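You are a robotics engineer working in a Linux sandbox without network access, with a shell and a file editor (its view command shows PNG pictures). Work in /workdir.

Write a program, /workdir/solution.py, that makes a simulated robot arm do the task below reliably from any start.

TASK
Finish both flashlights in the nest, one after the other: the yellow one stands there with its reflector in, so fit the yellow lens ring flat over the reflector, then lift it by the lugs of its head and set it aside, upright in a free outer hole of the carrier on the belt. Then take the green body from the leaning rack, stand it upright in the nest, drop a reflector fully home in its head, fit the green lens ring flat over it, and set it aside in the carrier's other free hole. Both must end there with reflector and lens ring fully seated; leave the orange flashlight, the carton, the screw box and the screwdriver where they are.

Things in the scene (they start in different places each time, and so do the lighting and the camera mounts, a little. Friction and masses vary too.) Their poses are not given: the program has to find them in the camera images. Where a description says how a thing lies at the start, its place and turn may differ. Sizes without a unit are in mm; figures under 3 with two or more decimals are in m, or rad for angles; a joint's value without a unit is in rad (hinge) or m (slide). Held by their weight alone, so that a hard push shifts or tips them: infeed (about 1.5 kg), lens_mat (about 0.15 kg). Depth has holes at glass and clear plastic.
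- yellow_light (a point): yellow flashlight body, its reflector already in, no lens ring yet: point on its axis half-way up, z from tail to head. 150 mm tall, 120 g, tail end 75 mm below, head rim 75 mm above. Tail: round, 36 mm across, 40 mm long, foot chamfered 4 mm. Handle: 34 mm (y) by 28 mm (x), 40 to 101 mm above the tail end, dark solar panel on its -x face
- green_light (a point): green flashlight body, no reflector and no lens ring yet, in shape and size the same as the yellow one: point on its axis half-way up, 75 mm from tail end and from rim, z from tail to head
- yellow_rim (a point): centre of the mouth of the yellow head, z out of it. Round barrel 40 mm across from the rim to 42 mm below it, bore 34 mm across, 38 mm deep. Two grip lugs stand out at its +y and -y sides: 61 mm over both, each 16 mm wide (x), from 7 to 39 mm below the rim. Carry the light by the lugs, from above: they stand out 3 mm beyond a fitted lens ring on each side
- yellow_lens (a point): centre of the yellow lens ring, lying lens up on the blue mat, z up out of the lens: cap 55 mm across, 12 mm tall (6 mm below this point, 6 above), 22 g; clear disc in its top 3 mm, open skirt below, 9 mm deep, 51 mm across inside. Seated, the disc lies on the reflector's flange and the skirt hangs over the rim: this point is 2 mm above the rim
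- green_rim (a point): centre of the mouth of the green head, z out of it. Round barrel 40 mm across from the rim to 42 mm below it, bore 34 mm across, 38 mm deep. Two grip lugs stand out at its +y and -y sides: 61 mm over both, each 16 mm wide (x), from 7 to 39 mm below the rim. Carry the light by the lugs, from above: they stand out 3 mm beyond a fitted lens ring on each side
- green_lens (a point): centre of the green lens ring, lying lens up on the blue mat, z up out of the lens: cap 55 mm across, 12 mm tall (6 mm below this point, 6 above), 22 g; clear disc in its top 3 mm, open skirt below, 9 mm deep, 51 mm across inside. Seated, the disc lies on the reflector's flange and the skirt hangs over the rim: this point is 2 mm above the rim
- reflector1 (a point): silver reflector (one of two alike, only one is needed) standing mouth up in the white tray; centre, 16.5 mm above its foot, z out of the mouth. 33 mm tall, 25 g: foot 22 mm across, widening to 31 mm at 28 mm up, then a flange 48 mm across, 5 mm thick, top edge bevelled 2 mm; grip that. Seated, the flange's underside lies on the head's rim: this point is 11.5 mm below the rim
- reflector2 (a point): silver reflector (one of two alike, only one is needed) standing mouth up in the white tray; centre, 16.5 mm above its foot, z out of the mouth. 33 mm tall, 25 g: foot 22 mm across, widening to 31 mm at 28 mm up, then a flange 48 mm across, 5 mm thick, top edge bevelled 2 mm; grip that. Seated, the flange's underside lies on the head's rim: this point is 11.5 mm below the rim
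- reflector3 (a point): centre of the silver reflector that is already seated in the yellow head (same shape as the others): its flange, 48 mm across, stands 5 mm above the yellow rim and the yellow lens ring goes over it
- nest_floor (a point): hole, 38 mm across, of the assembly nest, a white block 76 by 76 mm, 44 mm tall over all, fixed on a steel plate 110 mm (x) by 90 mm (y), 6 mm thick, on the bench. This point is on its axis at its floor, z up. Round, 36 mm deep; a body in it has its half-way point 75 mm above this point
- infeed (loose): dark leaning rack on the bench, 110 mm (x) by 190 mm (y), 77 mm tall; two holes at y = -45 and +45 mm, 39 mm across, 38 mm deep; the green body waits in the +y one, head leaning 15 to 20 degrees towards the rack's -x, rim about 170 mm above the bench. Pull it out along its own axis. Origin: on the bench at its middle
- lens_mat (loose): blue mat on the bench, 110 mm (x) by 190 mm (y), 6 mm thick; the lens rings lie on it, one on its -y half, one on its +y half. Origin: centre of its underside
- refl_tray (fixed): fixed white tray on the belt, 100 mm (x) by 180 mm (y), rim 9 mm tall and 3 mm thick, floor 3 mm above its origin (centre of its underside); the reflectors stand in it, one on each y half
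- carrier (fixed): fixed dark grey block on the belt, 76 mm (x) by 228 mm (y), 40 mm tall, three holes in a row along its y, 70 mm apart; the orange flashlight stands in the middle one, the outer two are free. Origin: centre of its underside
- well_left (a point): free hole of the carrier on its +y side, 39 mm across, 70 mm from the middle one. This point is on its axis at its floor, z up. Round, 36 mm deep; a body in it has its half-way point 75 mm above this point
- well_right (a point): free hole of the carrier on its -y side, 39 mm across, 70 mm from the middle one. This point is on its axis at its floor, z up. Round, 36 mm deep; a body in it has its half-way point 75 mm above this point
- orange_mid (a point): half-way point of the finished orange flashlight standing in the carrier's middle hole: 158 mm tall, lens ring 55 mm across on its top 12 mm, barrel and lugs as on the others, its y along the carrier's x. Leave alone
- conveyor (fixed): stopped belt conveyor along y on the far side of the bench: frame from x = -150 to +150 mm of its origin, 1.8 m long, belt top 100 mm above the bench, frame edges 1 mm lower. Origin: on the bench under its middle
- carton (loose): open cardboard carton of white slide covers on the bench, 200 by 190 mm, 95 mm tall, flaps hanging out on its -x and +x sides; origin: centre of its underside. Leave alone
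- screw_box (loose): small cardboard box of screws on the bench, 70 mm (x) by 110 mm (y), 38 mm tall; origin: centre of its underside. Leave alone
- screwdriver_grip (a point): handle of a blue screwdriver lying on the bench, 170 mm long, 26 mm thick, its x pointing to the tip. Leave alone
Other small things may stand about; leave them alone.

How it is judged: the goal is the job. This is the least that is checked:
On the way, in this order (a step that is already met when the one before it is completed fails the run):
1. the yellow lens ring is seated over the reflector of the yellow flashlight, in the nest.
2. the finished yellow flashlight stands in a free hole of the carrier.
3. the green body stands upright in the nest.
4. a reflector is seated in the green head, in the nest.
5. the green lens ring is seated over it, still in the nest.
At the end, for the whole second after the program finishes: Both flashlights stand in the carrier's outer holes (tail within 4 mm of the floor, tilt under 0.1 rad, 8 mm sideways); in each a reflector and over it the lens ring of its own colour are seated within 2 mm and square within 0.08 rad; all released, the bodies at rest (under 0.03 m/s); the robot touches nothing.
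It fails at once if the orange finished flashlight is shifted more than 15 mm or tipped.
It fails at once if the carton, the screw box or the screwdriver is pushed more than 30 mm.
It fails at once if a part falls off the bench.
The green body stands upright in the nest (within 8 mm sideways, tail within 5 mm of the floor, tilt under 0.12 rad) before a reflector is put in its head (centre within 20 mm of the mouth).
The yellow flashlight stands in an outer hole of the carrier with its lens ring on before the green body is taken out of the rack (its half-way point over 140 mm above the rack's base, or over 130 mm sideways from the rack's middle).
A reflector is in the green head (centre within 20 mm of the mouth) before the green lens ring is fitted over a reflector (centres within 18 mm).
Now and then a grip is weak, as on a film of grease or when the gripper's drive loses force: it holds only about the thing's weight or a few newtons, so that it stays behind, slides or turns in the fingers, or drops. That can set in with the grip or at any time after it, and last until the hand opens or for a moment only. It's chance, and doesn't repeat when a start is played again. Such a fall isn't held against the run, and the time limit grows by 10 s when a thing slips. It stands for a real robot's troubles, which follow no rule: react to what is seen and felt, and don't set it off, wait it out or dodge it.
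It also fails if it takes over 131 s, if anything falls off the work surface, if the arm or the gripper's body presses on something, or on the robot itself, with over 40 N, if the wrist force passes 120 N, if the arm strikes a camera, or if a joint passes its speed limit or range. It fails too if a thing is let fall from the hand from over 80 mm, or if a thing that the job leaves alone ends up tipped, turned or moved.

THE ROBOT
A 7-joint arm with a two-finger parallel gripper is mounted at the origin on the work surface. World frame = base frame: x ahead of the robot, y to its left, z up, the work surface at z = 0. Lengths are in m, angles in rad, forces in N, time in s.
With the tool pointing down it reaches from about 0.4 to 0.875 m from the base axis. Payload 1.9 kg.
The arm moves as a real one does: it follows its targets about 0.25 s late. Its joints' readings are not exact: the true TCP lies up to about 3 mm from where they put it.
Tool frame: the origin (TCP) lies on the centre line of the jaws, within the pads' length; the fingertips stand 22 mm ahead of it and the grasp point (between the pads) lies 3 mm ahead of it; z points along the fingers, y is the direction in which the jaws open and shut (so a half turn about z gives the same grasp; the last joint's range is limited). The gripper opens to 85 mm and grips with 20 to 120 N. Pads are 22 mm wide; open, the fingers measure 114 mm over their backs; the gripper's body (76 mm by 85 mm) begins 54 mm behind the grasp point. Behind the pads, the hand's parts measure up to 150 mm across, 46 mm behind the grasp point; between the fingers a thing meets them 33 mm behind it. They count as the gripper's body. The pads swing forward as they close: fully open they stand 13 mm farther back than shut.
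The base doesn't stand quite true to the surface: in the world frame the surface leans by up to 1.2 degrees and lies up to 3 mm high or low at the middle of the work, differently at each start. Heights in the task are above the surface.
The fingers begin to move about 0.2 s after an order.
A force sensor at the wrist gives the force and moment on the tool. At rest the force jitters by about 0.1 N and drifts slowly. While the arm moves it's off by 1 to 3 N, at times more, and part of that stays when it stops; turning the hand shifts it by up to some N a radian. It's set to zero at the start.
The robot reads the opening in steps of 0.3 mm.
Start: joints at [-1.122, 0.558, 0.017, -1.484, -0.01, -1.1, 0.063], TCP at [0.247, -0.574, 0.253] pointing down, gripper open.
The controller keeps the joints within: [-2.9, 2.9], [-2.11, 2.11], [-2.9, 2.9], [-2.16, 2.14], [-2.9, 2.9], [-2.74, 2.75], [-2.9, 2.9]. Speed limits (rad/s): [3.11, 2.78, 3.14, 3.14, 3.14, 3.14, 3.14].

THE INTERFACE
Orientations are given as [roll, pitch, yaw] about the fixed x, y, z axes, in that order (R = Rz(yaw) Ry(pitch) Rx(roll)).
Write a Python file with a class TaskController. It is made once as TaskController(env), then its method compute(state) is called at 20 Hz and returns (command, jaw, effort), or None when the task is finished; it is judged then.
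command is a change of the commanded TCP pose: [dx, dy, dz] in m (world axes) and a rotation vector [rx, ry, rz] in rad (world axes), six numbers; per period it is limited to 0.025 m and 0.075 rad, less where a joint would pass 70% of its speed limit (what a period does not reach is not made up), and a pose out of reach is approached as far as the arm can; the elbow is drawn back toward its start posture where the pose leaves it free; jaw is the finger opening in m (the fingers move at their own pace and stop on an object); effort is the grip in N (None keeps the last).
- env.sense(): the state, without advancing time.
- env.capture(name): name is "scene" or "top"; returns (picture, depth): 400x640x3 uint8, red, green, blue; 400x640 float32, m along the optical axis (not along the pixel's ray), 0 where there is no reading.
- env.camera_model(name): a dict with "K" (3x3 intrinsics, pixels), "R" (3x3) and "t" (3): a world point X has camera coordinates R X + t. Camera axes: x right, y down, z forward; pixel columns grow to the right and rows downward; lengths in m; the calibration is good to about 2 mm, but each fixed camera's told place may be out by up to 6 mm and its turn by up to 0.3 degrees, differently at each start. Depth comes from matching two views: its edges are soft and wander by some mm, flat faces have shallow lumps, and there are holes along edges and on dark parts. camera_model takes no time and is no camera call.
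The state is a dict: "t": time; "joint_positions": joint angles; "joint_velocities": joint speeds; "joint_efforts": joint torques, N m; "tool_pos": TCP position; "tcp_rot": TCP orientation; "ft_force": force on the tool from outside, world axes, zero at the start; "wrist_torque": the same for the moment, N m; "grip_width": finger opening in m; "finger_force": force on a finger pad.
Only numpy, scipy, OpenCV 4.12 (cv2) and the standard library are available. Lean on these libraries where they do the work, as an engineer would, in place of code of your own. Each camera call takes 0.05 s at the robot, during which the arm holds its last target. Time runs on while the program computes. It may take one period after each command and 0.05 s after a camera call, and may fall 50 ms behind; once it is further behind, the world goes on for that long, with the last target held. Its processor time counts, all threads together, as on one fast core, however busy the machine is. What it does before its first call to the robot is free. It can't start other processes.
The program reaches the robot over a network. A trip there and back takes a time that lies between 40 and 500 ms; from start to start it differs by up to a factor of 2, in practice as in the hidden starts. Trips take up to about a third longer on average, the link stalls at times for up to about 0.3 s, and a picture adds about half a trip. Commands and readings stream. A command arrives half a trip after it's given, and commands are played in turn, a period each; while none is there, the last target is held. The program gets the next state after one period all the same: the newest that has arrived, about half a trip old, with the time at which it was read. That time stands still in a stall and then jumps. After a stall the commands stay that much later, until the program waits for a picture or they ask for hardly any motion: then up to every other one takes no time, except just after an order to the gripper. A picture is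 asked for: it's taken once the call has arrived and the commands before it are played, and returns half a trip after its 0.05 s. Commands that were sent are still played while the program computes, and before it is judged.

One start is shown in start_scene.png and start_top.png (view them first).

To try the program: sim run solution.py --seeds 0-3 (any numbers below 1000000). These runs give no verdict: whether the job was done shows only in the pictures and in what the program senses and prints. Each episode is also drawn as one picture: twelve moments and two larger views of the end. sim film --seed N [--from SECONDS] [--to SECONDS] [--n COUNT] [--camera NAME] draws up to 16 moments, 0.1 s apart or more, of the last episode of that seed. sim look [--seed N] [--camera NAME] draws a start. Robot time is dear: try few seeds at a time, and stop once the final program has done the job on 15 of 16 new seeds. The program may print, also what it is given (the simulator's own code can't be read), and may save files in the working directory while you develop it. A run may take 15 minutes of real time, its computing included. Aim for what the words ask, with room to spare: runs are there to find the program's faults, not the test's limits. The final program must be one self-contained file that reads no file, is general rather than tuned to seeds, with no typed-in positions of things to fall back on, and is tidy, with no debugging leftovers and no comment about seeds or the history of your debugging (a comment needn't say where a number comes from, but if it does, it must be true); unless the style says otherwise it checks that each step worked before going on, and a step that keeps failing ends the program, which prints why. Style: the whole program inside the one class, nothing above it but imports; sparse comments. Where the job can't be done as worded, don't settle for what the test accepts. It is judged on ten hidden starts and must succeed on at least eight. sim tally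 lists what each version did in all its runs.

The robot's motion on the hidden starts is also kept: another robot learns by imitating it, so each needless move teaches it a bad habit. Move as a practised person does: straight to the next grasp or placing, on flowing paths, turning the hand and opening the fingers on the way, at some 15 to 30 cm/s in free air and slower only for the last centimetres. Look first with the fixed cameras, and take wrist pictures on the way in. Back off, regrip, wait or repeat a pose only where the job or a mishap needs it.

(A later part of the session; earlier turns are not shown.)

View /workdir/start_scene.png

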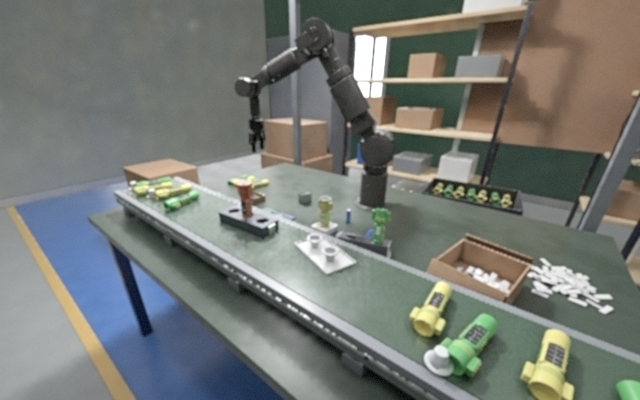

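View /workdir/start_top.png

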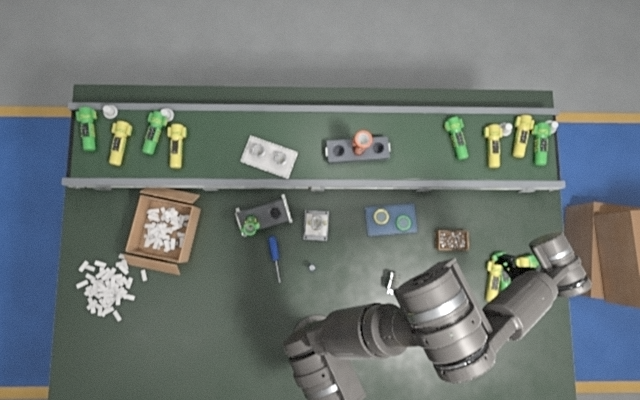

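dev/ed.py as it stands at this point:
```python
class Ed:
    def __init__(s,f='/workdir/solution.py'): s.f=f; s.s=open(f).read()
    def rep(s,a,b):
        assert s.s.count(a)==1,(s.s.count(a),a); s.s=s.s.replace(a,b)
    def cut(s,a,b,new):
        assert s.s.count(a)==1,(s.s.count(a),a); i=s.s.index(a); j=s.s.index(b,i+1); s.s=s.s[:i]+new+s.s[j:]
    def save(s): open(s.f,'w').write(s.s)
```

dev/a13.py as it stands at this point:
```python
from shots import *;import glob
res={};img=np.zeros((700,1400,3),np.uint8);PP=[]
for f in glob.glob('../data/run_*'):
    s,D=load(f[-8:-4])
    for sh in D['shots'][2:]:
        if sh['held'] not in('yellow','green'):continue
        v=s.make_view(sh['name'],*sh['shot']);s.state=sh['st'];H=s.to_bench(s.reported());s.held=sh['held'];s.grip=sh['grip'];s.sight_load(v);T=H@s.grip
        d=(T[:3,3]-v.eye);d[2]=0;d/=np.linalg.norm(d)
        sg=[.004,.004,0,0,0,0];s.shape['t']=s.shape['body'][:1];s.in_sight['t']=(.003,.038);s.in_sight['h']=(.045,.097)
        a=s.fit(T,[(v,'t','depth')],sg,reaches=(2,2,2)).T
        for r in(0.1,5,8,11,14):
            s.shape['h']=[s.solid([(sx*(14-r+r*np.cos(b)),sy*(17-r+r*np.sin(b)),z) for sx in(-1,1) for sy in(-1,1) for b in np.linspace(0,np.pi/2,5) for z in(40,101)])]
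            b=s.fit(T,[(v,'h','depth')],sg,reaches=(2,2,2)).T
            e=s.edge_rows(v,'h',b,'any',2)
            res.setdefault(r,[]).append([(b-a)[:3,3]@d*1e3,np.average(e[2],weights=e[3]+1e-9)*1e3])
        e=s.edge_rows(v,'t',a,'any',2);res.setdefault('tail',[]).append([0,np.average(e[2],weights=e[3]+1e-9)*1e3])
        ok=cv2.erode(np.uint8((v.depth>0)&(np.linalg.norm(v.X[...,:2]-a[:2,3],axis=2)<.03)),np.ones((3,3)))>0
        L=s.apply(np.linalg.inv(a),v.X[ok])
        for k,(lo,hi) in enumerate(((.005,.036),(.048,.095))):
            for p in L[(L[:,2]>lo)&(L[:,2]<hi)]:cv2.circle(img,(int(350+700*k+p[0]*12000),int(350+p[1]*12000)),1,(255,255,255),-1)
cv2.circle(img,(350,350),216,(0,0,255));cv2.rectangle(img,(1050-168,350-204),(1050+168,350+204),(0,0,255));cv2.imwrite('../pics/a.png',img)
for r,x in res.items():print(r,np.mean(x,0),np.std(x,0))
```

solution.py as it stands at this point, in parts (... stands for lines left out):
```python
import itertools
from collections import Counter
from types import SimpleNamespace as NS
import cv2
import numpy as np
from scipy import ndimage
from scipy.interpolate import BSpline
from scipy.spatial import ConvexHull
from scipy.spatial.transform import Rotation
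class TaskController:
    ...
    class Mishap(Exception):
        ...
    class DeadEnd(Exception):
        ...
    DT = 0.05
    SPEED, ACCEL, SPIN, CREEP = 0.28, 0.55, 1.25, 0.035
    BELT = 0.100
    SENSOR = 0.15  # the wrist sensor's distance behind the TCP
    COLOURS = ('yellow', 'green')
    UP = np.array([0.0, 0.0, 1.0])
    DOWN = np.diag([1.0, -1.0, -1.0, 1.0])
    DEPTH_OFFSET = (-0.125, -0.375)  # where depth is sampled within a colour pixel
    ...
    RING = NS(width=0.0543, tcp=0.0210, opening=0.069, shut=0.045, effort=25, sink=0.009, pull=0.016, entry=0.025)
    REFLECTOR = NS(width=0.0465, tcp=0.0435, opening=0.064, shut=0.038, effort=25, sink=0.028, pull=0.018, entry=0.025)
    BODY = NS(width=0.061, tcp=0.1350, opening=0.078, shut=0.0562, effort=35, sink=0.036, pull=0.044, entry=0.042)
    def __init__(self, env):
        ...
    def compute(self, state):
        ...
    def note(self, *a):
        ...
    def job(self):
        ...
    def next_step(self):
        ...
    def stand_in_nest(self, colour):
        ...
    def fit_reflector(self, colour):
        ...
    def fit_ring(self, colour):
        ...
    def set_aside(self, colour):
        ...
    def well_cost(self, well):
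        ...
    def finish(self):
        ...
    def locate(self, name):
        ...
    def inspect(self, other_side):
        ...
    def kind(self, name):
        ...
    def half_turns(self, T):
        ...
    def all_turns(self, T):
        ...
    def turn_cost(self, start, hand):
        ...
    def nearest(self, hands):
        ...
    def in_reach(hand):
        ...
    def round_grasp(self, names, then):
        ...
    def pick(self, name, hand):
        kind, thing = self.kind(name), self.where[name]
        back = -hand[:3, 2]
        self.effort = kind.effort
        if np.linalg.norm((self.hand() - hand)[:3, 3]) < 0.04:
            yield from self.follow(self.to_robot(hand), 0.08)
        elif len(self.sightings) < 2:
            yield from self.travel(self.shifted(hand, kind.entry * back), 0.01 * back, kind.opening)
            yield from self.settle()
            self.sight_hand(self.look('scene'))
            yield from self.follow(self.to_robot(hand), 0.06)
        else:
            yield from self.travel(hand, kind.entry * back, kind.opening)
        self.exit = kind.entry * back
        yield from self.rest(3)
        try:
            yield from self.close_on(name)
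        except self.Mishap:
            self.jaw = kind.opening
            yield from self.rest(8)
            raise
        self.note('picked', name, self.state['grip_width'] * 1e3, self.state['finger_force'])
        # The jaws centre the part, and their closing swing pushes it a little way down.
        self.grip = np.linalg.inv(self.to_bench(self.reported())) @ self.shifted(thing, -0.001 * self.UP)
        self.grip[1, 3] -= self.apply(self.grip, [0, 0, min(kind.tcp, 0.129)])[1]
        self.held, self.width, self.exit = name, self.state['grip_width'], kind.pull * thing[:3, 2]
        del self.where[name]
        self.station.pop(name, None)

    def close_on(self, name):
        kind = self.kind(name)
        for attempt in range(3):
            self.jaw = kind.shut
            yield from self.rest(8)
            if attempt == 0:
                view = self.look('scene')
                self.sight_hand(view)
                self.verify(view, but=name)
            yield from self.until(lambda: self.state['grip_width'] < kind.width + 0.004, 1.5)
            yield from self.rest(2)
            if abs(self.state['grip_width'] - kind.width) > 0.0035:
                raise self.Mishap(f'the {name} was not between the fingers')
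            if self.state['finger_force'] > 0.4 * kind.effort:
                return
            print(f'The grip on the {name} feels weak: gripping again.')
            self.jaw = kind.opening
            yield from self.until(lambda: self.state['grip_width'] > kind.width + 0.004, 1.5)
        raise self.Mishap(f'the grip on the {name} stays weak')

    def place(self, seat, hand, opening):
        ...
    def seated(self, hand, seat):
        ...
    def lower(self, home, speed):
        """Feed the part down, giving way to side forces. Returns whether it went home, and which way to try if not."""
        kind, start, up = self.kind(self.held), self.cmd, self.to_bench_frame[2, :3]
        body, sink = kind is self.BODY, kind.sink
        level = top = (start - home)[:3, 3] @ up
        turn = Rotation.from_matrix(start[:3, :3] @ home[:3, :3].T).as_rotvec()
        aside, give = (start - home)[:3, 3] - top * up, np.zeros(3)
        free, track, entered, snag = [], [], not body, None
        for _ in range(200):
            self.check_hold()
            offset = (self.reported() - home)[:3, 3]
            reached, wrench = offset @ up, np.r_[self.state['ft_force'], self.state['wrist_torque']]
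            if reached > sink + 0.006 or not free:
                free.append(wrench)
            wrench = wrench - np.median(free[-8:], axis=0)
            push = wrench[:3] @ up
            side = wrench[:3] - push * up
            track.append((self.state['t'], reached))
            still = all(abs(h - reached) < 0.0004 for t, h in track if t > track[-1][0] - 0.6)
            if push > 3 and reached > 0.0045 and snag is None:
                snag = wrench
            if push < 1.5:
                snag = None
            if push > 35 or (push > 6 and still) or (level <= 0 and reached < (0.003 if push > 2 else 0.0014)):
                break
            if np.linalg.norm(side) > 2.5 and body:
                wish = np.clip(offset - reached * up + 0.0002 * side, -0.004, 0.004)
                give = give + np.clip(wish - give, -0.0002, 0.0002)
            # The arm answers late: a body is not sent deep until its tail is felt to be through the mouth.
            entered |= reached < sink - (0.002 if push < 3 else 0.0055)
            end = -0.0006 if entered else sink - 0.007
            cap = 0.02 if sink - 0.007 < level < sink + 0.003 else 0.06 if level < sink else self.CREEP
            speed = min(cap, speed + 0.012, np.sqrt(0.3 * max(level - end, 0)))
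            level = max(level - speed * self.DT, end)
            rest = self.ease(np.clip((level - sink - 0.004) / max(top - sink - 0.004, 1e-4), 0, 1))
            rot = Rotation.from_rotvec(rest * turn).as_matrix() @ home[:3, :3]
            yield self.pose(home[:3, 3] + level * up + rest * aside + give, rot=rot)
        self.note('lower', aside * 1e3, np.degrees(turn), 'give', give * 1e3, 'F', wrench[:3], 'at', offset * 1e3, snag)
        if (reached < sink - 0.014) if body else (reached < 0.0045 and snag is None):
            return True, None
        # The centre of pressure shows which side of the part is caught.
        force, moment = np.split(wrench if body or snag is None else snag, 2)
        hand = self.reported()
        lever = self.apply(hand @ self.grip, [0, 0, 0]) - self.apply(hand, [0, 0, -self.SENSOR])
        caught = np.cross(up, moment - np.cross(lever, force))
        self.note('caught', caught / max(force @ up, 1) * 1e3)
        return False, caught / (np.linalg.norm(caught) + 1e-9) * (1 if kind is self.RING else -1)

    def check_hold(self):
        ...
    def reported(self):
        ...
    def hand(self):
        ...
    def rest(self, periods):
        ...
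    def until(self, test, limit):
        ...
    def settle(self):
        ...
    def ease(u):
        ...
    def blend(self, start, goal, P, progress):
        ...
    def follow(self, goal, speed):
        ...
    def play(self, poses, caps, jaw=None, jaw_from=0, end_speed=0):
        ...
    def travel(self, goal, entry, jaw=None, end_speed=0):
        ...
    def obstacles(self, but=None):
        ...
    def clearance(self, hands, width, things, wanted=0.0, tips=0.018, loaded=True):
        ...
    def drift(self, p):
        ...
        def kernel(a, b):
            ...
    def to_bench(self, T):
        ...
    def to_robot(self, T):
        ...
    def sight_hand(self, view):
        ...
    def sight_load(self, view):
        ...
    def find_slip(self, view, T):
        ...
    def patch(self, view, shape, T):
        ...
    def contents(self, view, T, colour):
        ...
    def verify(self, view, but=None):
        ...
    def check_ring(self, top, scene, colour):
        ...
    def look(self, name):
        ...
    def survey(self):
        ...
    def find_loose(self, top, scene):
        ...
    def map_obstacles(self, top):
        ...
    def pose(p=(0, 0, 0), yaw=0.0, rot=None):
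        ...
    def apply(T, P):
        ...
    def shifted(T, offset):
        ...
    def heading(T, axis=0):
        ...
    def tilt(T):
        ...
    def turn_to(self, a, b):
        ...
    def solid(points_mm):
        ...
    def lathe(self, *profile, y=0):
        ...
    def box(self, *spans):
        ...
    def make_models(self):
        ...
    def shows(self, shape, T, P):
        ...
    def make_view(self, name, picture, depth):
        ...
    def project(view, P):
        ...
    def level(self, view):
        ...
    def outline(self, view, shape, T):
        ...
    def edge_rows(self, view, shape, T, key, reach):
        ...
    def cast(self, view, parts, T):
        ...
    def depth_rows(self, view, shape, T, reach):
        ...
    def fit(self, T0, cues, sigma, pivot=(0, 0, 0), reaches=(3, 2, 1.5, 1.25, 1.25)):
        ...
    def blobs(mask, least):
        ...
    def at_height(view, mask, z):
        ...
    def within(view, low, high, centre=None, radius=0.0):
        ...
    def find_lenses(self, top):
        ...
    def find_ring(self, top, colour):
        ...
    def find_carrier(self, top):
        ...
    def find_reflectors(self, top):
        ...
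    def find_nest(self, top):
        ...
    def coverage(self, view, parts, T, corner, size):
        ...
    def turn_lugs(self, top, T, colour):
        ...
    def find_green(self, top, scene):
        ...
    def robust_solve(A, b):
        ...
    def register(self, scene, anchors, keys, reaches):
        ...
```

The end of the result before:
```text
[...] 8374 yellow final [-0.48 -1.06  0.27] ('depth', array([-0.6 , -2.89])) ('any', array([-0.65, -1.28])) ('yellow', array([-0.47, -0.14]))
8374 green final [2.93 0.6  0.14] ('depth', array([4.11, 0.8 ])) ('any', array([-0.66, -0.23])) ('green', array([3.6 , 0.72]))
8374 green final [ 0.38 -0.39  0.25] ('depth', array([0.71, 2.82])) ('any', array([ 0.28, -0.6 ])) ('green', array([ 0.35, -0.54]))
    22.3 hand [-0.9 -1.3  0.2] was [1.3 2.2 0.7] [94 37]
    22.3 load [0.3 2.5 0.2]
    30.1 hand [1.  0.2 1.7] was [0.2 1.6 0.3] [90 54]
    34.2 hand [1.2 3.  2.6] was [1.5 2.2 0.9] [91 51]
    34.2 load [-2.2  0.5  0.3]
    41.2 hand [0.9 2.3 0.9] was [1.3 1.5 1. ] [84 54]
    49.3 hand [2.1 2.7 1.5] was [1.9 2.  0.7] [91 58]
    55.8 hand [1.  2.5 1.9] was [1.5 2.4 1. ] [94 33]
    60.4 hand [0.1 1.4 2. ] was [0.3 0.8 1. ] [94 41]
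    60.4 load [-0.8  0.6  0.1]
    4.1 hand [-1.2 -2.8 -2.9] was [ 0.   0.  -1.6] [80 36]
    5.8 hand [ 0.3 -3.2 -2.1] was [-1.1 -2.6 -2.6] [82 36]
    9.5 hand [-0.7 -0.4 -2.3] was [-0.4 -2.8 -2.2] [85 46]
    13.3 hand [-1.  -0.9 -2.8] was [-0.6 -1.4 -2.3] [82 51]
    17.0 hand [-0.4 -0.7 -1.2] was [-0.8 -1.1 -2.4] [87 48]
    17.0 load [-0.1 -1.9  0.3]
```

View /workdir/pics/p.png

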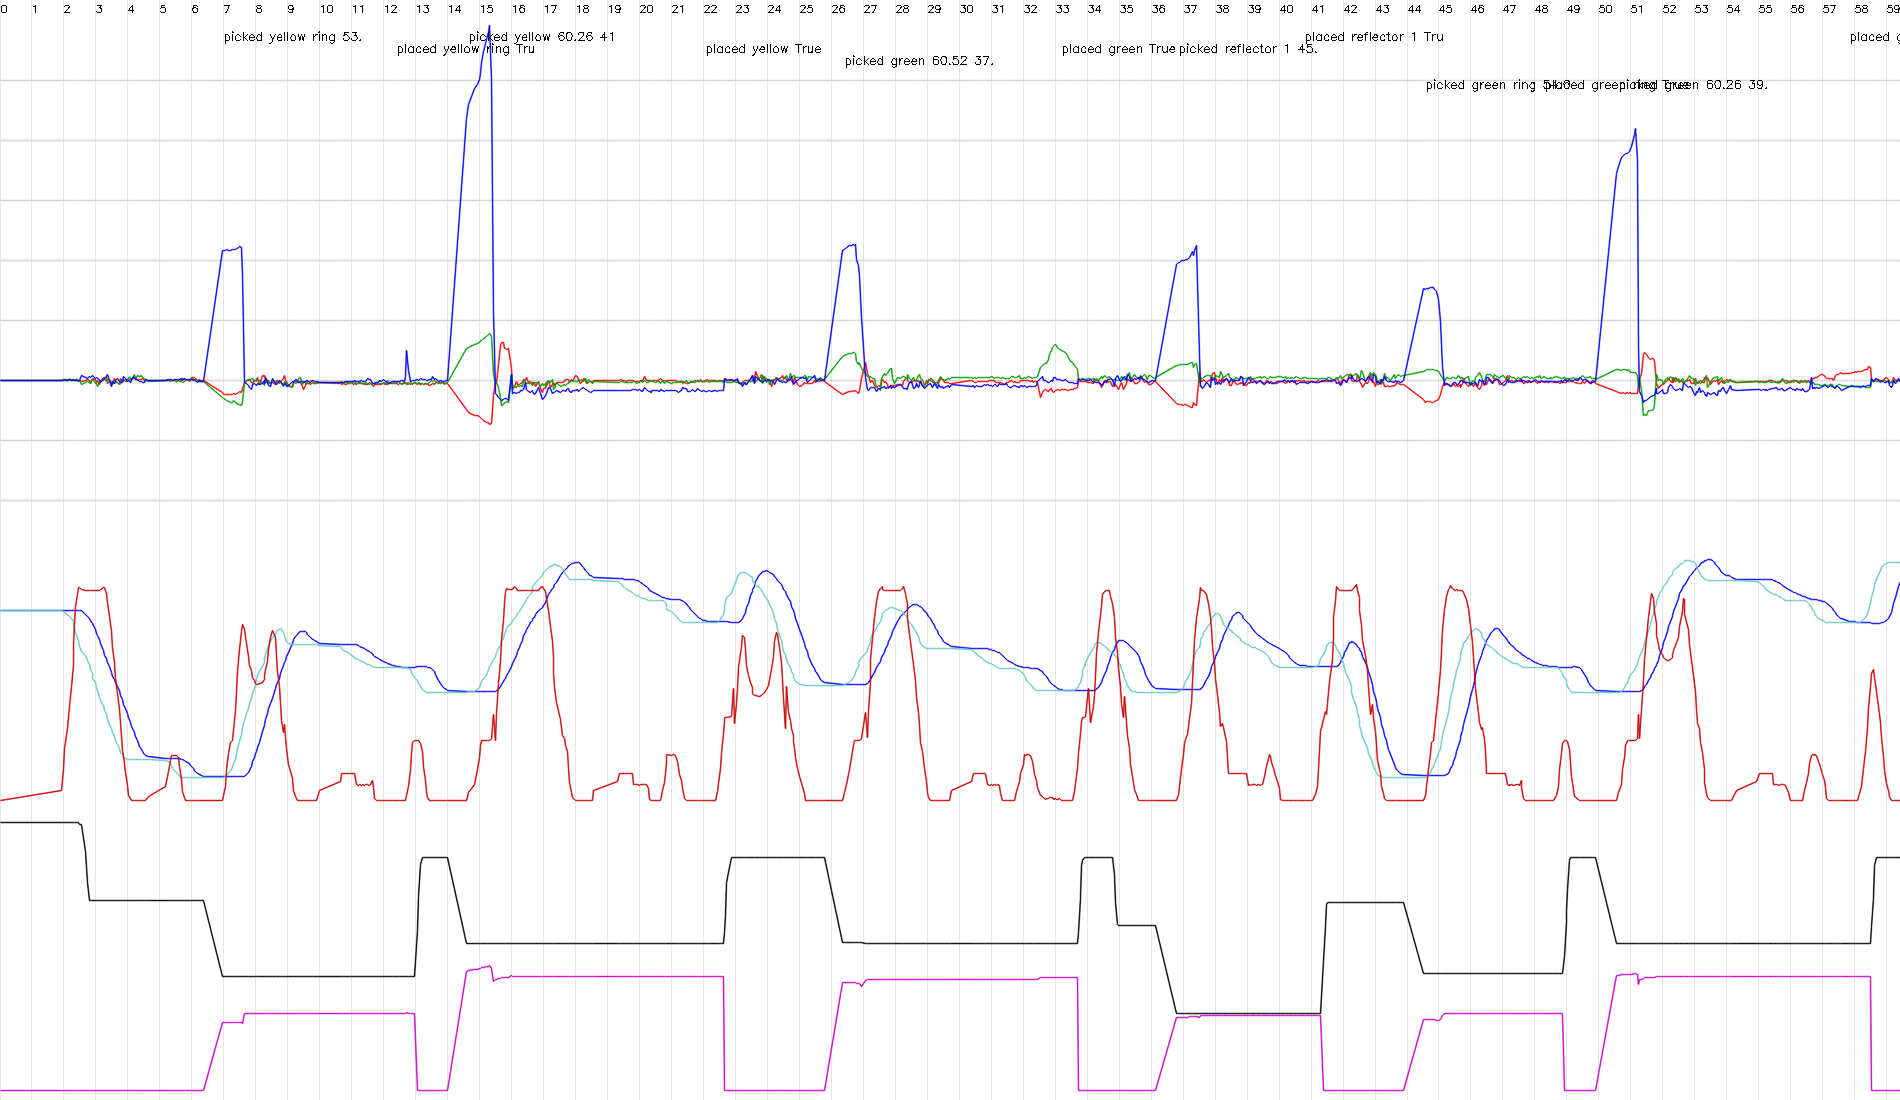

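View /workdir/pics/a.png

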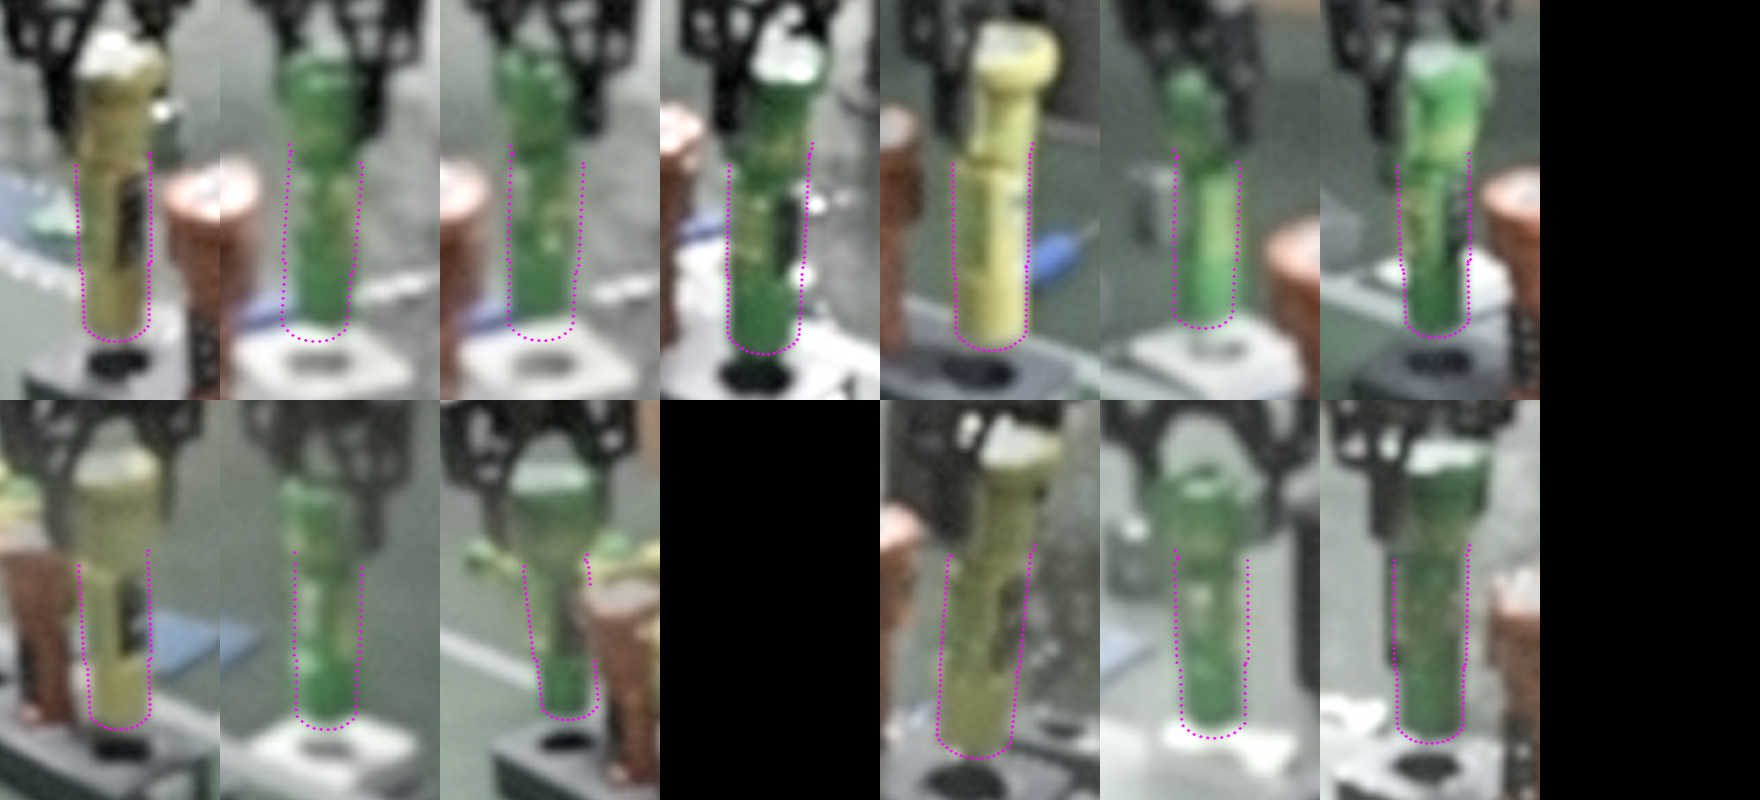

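```bash
cd /workdir/dev; python3 - <<'E'
import pickle,glob,numpy as np
for f in sorted(glob.glob('../data/run_*')):
    L=pickle.load(open(f,'rb'))['log']
    w=[(round(l[0]['t'],1),l[3],round(l[0]['finger_force'],1)) for l in L if l[3] and l[0]['finger_force']<15]
    if w:print(f,w[:3],len(w))
from ed import Ed
e=Ed()
e.rep("entered |= reached < sink - (0.002 if push < 3 else 0.0055)","entered |= reached < sink - 0.0068 and push < 10")
e.rep("end = -0.0006 if entered else sink - 0.007","end = -0.0006 if entered else level if push > 12 else min(level, sink - 0.0102)")
e.rep("cap = 0.02 if sink - 0.007 < level < sink + 0.003 else 0.06 if level < sink else self.CREEP","cap = 0.06 if entered and level < sink - 0.008 else 0.025 if level < sink + 0.004 else self.CREEP")
e.rep("""        yield from self.rest(3)
        try:""","""        yield from self.rest(4)
        try:""")
e.rep("""            self.jaw = kind.shut
            yield from self.rest(8)
            if attempt == 0:
""","""            self.jaw = kind.shut
            yield from self.rest(7)
            if attempt == 0:
                yield self.shifted(self.cmd, 0.0006 * self.UP)  # takes up the pads' forward swing
""")
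e.save()
E
cat > inject.py <<'E'


_Rec = TaskController
class TaskController(_Rec):
    PLAN = {}
    def __init__(s, env):
        super().__init__(env); s.n=0; s.was=None; s.k=0; s.open=0; s.cur=None
        key='%04d'%(abs(env.camera_model('top')['t'][0])*1e6%1e4); s.plan=dict(s.PLAN[key]); s.seen={}
    def compute(s,st):
        r=super().compute(st)
        if r is None: return r
        if s.held!=s.was:
            s.was=s.held; s.k=0; s.cur=None
            if s.held:
                nm=s.held.rstrip(' 12')+('+' if s.held in s.fitted and 'ring' in s.fitted[s.held] else ''); s.cur=s.plan.pop(nm,None)
                if s.cur and s.cur[0]=='off': s.grip[:2,3]+=s.cur[1]; print('INJECT offset',nm)
        s.k+=1
        if s.cur and s.cur[0]=='drop' and s.k==s.cur[1]: s.open=s.cur[2]; s.w=st['grip_width']; print('INJECT drop',s.held,st['t'])
        if s.open>0:
            s.open-=1; return r[0],s.w+.003,r[2]
        return r
E
cd ..; cat solution.py dev/tail.py dev/inject.py > dev/rec.py; cat >> dev/rec.py <<'E'
TaskController.PLAN={'2843':{'yellow ring':('drop',2,8),'yellow+':('drop',1,14),'reflector':('drop',22,4)},
 '2863':{'yellow ring':('off',(.006,0)),'green':('drop',1,14),'green ring':('drop',20,4)},
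 '8014':{'yellow ring':('drop',26,4),'reflector':('off',(0,.009)),'green ring':('off',(-.004,.004))}}
E
sim run dev/rec.py --seeds 6,7,11 > /tmp/inj.txt 2>&1;  grep -v -E "route|room|hand |survey|placed.*True|drawn|printed|contents scene" /tmp/inj.txt
```

```text
../data/run_3124.pkl [(46.2, 'green ring', 11.2), (46.2, 'green ring', 10.7), (46.3, 'green ring', 10.5)] 78
../data/run_5820.pkl [(8.0, 'yellow ring', 0.0), (15.8, 'yellow', 0.0), (29.7, 'green', 0.0)] 6
../data/run_7833.pkl [(36.8, 'reflector 1', 6.2)] 1
../data/run_8014.pkl [(55.4, 'green', 9.8)] 1
seed 6: ran (92.4 s, 2.22 s of it while the program computed)
  peaks (forces smoothed over 0.04 s; joint_speed as a share of its limit): {'wrist_N': 50.49, 'joint_speed': 0.59}
    0.0 green [354.3 376.8 165.5] 18.81 [40 14 39 64 96]
    6.3 picked yellow ring 53.8 25.56
    INJECT drop yellow ring 6.3583
    fit the yellow lens ring: the yellow ring slipped out of the fingers
    11.1 contents top yellow 4.0 13.0 0.02
    11.1 green [354.7 376.5 166.1] 18.81 [42 13 43 66 96]
    11.1 inspect {'yellow': 'nest', 'green': 'rack'} {'yellow': {'reflector'}, 'green': set()} {'yellow': ([486.3, -41.4,   8. ]), 'reflector 1': ([ 667.9, -261.7,  103. ]), 'reflector 2': ([ 625.8, -176.9,  103. ]), 'yellow ring': ([ 388.2, -341. ,    6. ]), 'green ring': ([ 406.4, -428.5,    6. ]), 'green': ([403. , 379.9,  24.1])}
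    14.6 picked yellow ring 53.8 23.87
    20.0 lower [-0.7  0.6  0. ] [ 0. -0. -0.] give [0. 0. 0.] F [0.2 0.1 0. ] at [ 0.1 -0.3  1.3] None
    22.5 picked yellow 60.26 36.12
    INJECT drop yellow 22.5083
    set the yellow flashlight aside: the yellow slipped out of the fingers
    27.8 contents top yellow 4.0 33.8 1.0
    27.8 ringcheck [-2.3  0.3] -3.96 [-1.8  1.1  5.2] 7.1 [1.  0.9 0.6]
    27.8 green [353.4 377.5 165.3] 18.96 [42 15 40 60 95]
    27.8 inspect {'yellow': 'nest', 'green': 'rack'} {'yellow': {'reflector', 'ring'}, 'green': set()} {'yellow': ([486.3, -41.4,   8. ]), 'reflector 1': ([ 665.7, -261.7,  103. ]), 'reflector 2': ([ 625.4, -178.5,  103. ]), 'green ring': ([ 406.4, -428.5,    6. ]), 'green': ([402.1, 379.7,  23.4])}
    32.4 picked yellow 60.79 35.71
    36.4 load [ 0.1 -1.1 -0.3]
    39.5 lower [-0.2 -0.5  0. ] [-0.3 -0.   0. ] give [0. 0. 0.] F [0.2 0.3 0.1] at [ 0.1 -0.3  1.3] None
    44.0 picked green 60.79 19.88
    48.3 load [3.6 1.2 0. ]
    50.7 lower [0.  0.2 0. ] [ 0.4 -1.5 -0. ] give [-0.8  0.3  0. ] F [-9.2  3.9 36.4] at [ 0.  -0.3 24.9] [-1.6  0.4  3.2  0.1  0.5 -0. ]
    50.7 caught [15.  -2.3 -0.2]
    The green met an edge: trying beside it.
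    52.7 load [1.7 0.5 0. ]
    55.7 lower [-0.2  0.   0. ] [ 0.2 -0.8 -0. ] give [ 0.9 -0.  -0. ] F [2.8 3.7 1. ] at [ 0.4 -0.8  1.2] None
    59.4 picked reflector 2 46.0 24.77
    INJECT drop reflector 2 60.3583
    fit the green reflector: the reflector 2 slipped out of the fingers
    65.5 contents top green 13.0 28.0 0.0
    65.5 contents top yellow 5.0 53.8 1.0
    65.5 ringcheck [-1.  -1.5] -4.9 [-1.  -1.9  0.5] 1.15 [1.  0.7 0.9]
    65.5 inspect {'green': 'nest', 'yellow': 1} {'yellow': {'reflector', 'ring'}, 'green': {'reflector'}} {'green': ([486.3, -41.4,   8. ]), 'yellow': ([649.4, 232.1, 104. ]), 'reflector 1': ([ 666. , -261.6,  103. ]), 'green ring': ([ 406.4, -428.5,    6. ])}
    fit the green lens ring: the green head lacks its reflector
    72.6 contents top green 14.0 29.6 0.02
    72.6 contents top yellow 5.0 53.0 1.0
    72.6 ringcheck [-1.  -1.5] -5.32 [-1.  -2.   0.3] 1.54 [1.  0.8 0.9]
    72.6 inspect {'green': 'nest', 'yellow': 1} {'yellow': {'reflector', 'ring'}, 'green': {'reflector'}} {'green': ([486.3, -41.4,   8. ]), 'yellow': ([649.4, 232.1, 104. ]), 'reflector 1': ([ 667., -262.,  103.]), 'green ring': ([ 406.5, -429.2,    6. ])}
    fit the green lens ring: the green head lacks its reflector
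    80.0 contents top green 14.0 29.0 0.02
    80.0 contents top yellow 5.0 54.0 1.0
    80.0 ringcheck [-1.  -1.5] -3.29 [-1.1 -2.   0.4] 1.46 [1.  0.8 0.9]
    80.0 inspect {'green': 'nest', 'yellow': 1} {'yellow': {'reflector', 'ring'}, 'green': {'reflector'}} {'green': ([486.3, -41.4,   8. ]), 'yellow': ([649.4, 232.1, 104. ]), 'reflector 1': ([ 665.6, -262.1,  103. ]), 'green ring': ([ 408.7, -430.3,    6. ])}
    fit the green lens ring: the green head lacks its reflector
    87.1 contents top green 13.0 30.0 0.0
    87.1 contents top yellow 5.0 54.0 1.0
    87.1 ringcheck [-1.  -1.5] -5.27 [-1.  -1.9  0.7] 0.99 [1.  0.7 1. ]
    87.1 inspect {'green': 'nest', 'yellow': 1} {'yellow': {'reflector', 'ring'}, 'green': {'reflector'}} {'green': ([486.3, -41.4,   8. ]), 'yellow': ([649.4, 232.1, 104. ]), 'reflector 1': ([ 666.7, -261.6,  103. ]), 'green ring': ([ 409.9, -432.8,    6. ])}
    fit the green lens ring: the green head lacks its reflector
    Stopped: "fit the green lens ring" keeps failing: the green head lacks its reflector
    key 2843
seed 7: ran (92.58 s, 1.83 s of it while the program computed)
  peaks (forces smoothed over 0.04 s; joint_speed as a share of its limit): {'wrist_N': 66.34, 'joint_speed': 0.52}
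    0.0 green [ 352.1 -252.3  167.5] 18.53 [86 31 43 65 89]
    8.6 picked yellow ring 54.07 22.7
    INJECT offset yellow ring
    13.4 lower [ 4.1 -4.6 -0. ] [ 0. -0. -0.] give [0. 0. 0.] F [0.2 0.2 0.1] at [-0.1 -0.2  1.2] None
    15.8 picked yellow 60.52 37.56
    19.2 load [ 1.  -2.  -0.5]
    22.3 lower [ 0.5 -0.3 -0. ] [-0.9 -0.3 -0. ] give [-0.1 -0.6 -0. ] F [ 0.4 -2.2  0.5] at [ 0.1 -0.4  0.7] None
    27.1 picked green 60.52 36.29
    INJECT drop green 27.0833
    stand the green body in the nest: the green slipped out of the fingers
    32.4 contents top yellow 5.0 48.5 1.0
    32.4 ringcheck [-2.   4.7] -2.95 [-2.2  4.   1.3] 2.39 [1.  0.9 0.8]
    32.4 green [ 359.9 -248.7  166.6] 18.56 [55 16 58 47 15]
    32.4 inspect {'yellow': 0, 'green': 'rack'} {'yellow': {'ring', 'reflector'}, 'green': set()} {'yellow': ([667.4,  61.7, 104. ]), 'reflector 1': ([ 649.7, -176.6,  103. ]), 'reflector 2': ([ 638.8, -267.1,  103. ]), 'green ring': ([393.6, 351.9,   6. ]), 'green': ([ 407.4, -254.1,   24.4])}
    36.3 picked green 60.52 36.4
    40.1 load [-4.8  0.6  0. ]
    43.3 lower [-0.5  0.1 -0. ] [0.2 1.8 0. ] give [1.9 3.8 0.1] F [1.7 6.3 1.7] at [1.5 2.5 1.2] None
    47.7 picked reflector 2 46.0 24.71
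    52.2 lower [0. 0. 0.] [-0. -0.  0.] give [0. 0. 0.] F [ 0.   0.2 -0.2] at [ 0.  -0.3  1.1] None
    56.1 picked green ring 54.34 24.63
    INJECT drop green ring 56.95
    fit the green lens ring: the green ring slipped out of the fingers
    62.0 contents top green 0.0 9.0 0.0
    62.0 contents top yellow 5.5 47.8 1.0
    62.0 ringcheck [-2.   4.7] -2.77 [-2.2  3.9  1.4] 2.61 [1.  0.7 0.8]
    62.0 inspect {'green': 'nest', 'yellow': 0} {'yellow': {'ring', 'reflector'}, 'green': {'reflector'}} {'green': ([470.7,  86.7,   8. ]), 'yellow': ([667.4,  61.7, 104. ]), 'reflector 1': ([ 649.7, -177.8,  103. ]), 'green ring': ([483.1, 213.6,   6. ])}
    65.8 picked green ring 53.53 23.97
    69.1 lower [0.  0.1 0. ] [ 0. -0. -0.] give [0. 0. 0.] F [-1.5 -0.5 40.8] at [ 1.  -0.4  4.6] [-0.7  0.6 23.8  0.3  0.  -0. ]
    69.1 caught [1.8 6.1 0.1]
    The green ring met an edge: trying beside it.
    72.4 lower [ 0.  -0.1 -0. ] [ 0. -0. -0.] give [0. 0. 0.] F [-1.8 -1.8 37.3] at [ 1.1 -1.3  4.7] [-1.8 -1.8 37.3 -0.3  0.2  0. ]
    72.4 caught [ 1.7 -2.4 -0. ]
    72.4 placed green ring False
    fit the green lens ring: the green ring did not feel fully home
    76.6 contents top green 6.0 31.0 1.0
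    76.6 ringcheck [0.7 0.7] -4.62 [ 1.9 -0.5 -0.1] 2.95 [0.7 0.8 0.9]
    76.6 contents top yellow 5.0 47.0 1.0
    76.6 ringcheck [-2.   4.7] -1.69 [-2.2  4.   1.4] 2.42 [1.  0.7 0.9]
    76.6 inspect {'green': 'nest', 'yellow': 0} {'yellow': {'ring', 'reflector'}, 'green': {'ring', 'reflector'}} {'green': ([470.7,  86.7,   8. ]), 'yellow': ([667.4,  61.7, 104. ]), 'reflector 1': ([ 650.1, -177.3,  103. ])}
    The grip on the green feels weak: gripping again.
    82.0 picked green 60.26 38.08
    85.8 load [ 0.6 -0.6 -0.1]
    88.9 lower [ 0.2 -0.1  0. ] [-0.2 -0.1 -0. ] give [ 0.6 -0.6 -0. ] F [ 0.5 -0.7 -0. ] at [ 0.3 -0.6  1.3] None
    Both flashlights stand finished in the carrier.
    key 2863
seed 11: ran (75.85 s, 1.14 s of it while the program computed)
  peaks (forces smoothed over 0.04 s; joint_speed as a share of its limit): {'wrist_N': 30.68, 'joint_speed': 0.44}
    0.0 green [326.1 356.5 167.1] 19.04 [48 12 49 30 91]
    6.2 picked yellow ring 53.53 23.83
    INJECT drop yellow ring 7.4667
    fit the yellow lens ring: the yellow ring slipped out of the fingers
    12.1 contents top yellow 6.0 12.0 0.0
    12.1 green [324.8 354.6 166.7] 19.39 [61 13 44 34 93]
    12.1 inspect {'yellow': 'nest', 'green': 'rack'} {'yellow': {'reflector'}, 'green': set()} {'yellow': ([435.4,  84.2,   8. ]), 'reflector 1': ([ 674.5, -170.1,  103. ]), 'reflector 2': ([ 645.5, -246.7,  103. ]), 'yellow ring': ([407.5, -98.3,   0. ]), 'green ring': ([ 371.2, -234.7,    6. ]), 'green': ([371.2, 336.6,  25.2])}
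    17.1 picked yellow ring 53.8 21.67
    22.2 lower [-0.1  0.4 -0. ] [-0.  0.  0.] give [0. 0. 0.] F [ 0.   0.1 -0. ] at [ 0.1 -0.6  1.3] None
    24.5 picked yellow 60.79 33.16
    27.8 load [-0.2 -1.7  0.2]
    30.7 lower [ 0.   0.2 -0. ] [-0.7  0.  -0. ] give [0. 0. 0.] F [ 0.6 -0.3  0.1] at [ 0.1 -0.4  1.3] None
    35.6 picked green 60.52 37.95
    39.1 load [ 0.9  0.1 -0. ]
    42.0 lower [ 0.   0.2 -0. ] [-0.1 -0.4  0. ] give [-0.2 -2.3  0. ] F [-0.2 -3.9  1.1] at [-0.1 -1.5  1.3] None
    46.1 picked reflector 1 46.0 25.55
    INJECT offset reflector
    50.3 lower [-3.1 -8.5  0. ] [-0.  0. -0.] give [0. 0. 0.] F [-0.6 -1.6  0.8] at [-0.1 -0.5  1.4] None
    54.5 picked green ring 53.8 21.83
    INJECT offset green ring
    58.3 lower [-5.2 -2.4 -0. ] [-0.  0.  0.] give [0. 0. 0.] F [ 0.  -3.5 24.8] at [ 1.8 -0.9  3. ] [ 0.  -0.8 11.2 -0.4  0.1  0. ]
    58.3 caught [ -9.4 -20.1   0.1]
    The green ring met an edge: trying beside it.
    61.6 lower [-0.1  0.  -0. ] [-0.  0. -0.] give [0. 0. 0.] F [-0.1 -0.   0.1] at [ 0.1 -0.5  1.2] None
    The grip on the green feels weak: gripping again.
    65.3 picked green 60.26 37.49
    69.1 load [-0.4 -2.1  0. ]
    72.2 lower [-0.5  0.1 -0. ] [-0.9  0.  -0. ] give [ 1.2 -0.   0. ] F [4.2 1.2 1.4] at [ 0.3 -0.3  1.3] None
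    Both flashlights stand finished in the carrier.
    key 8014
3 run
```

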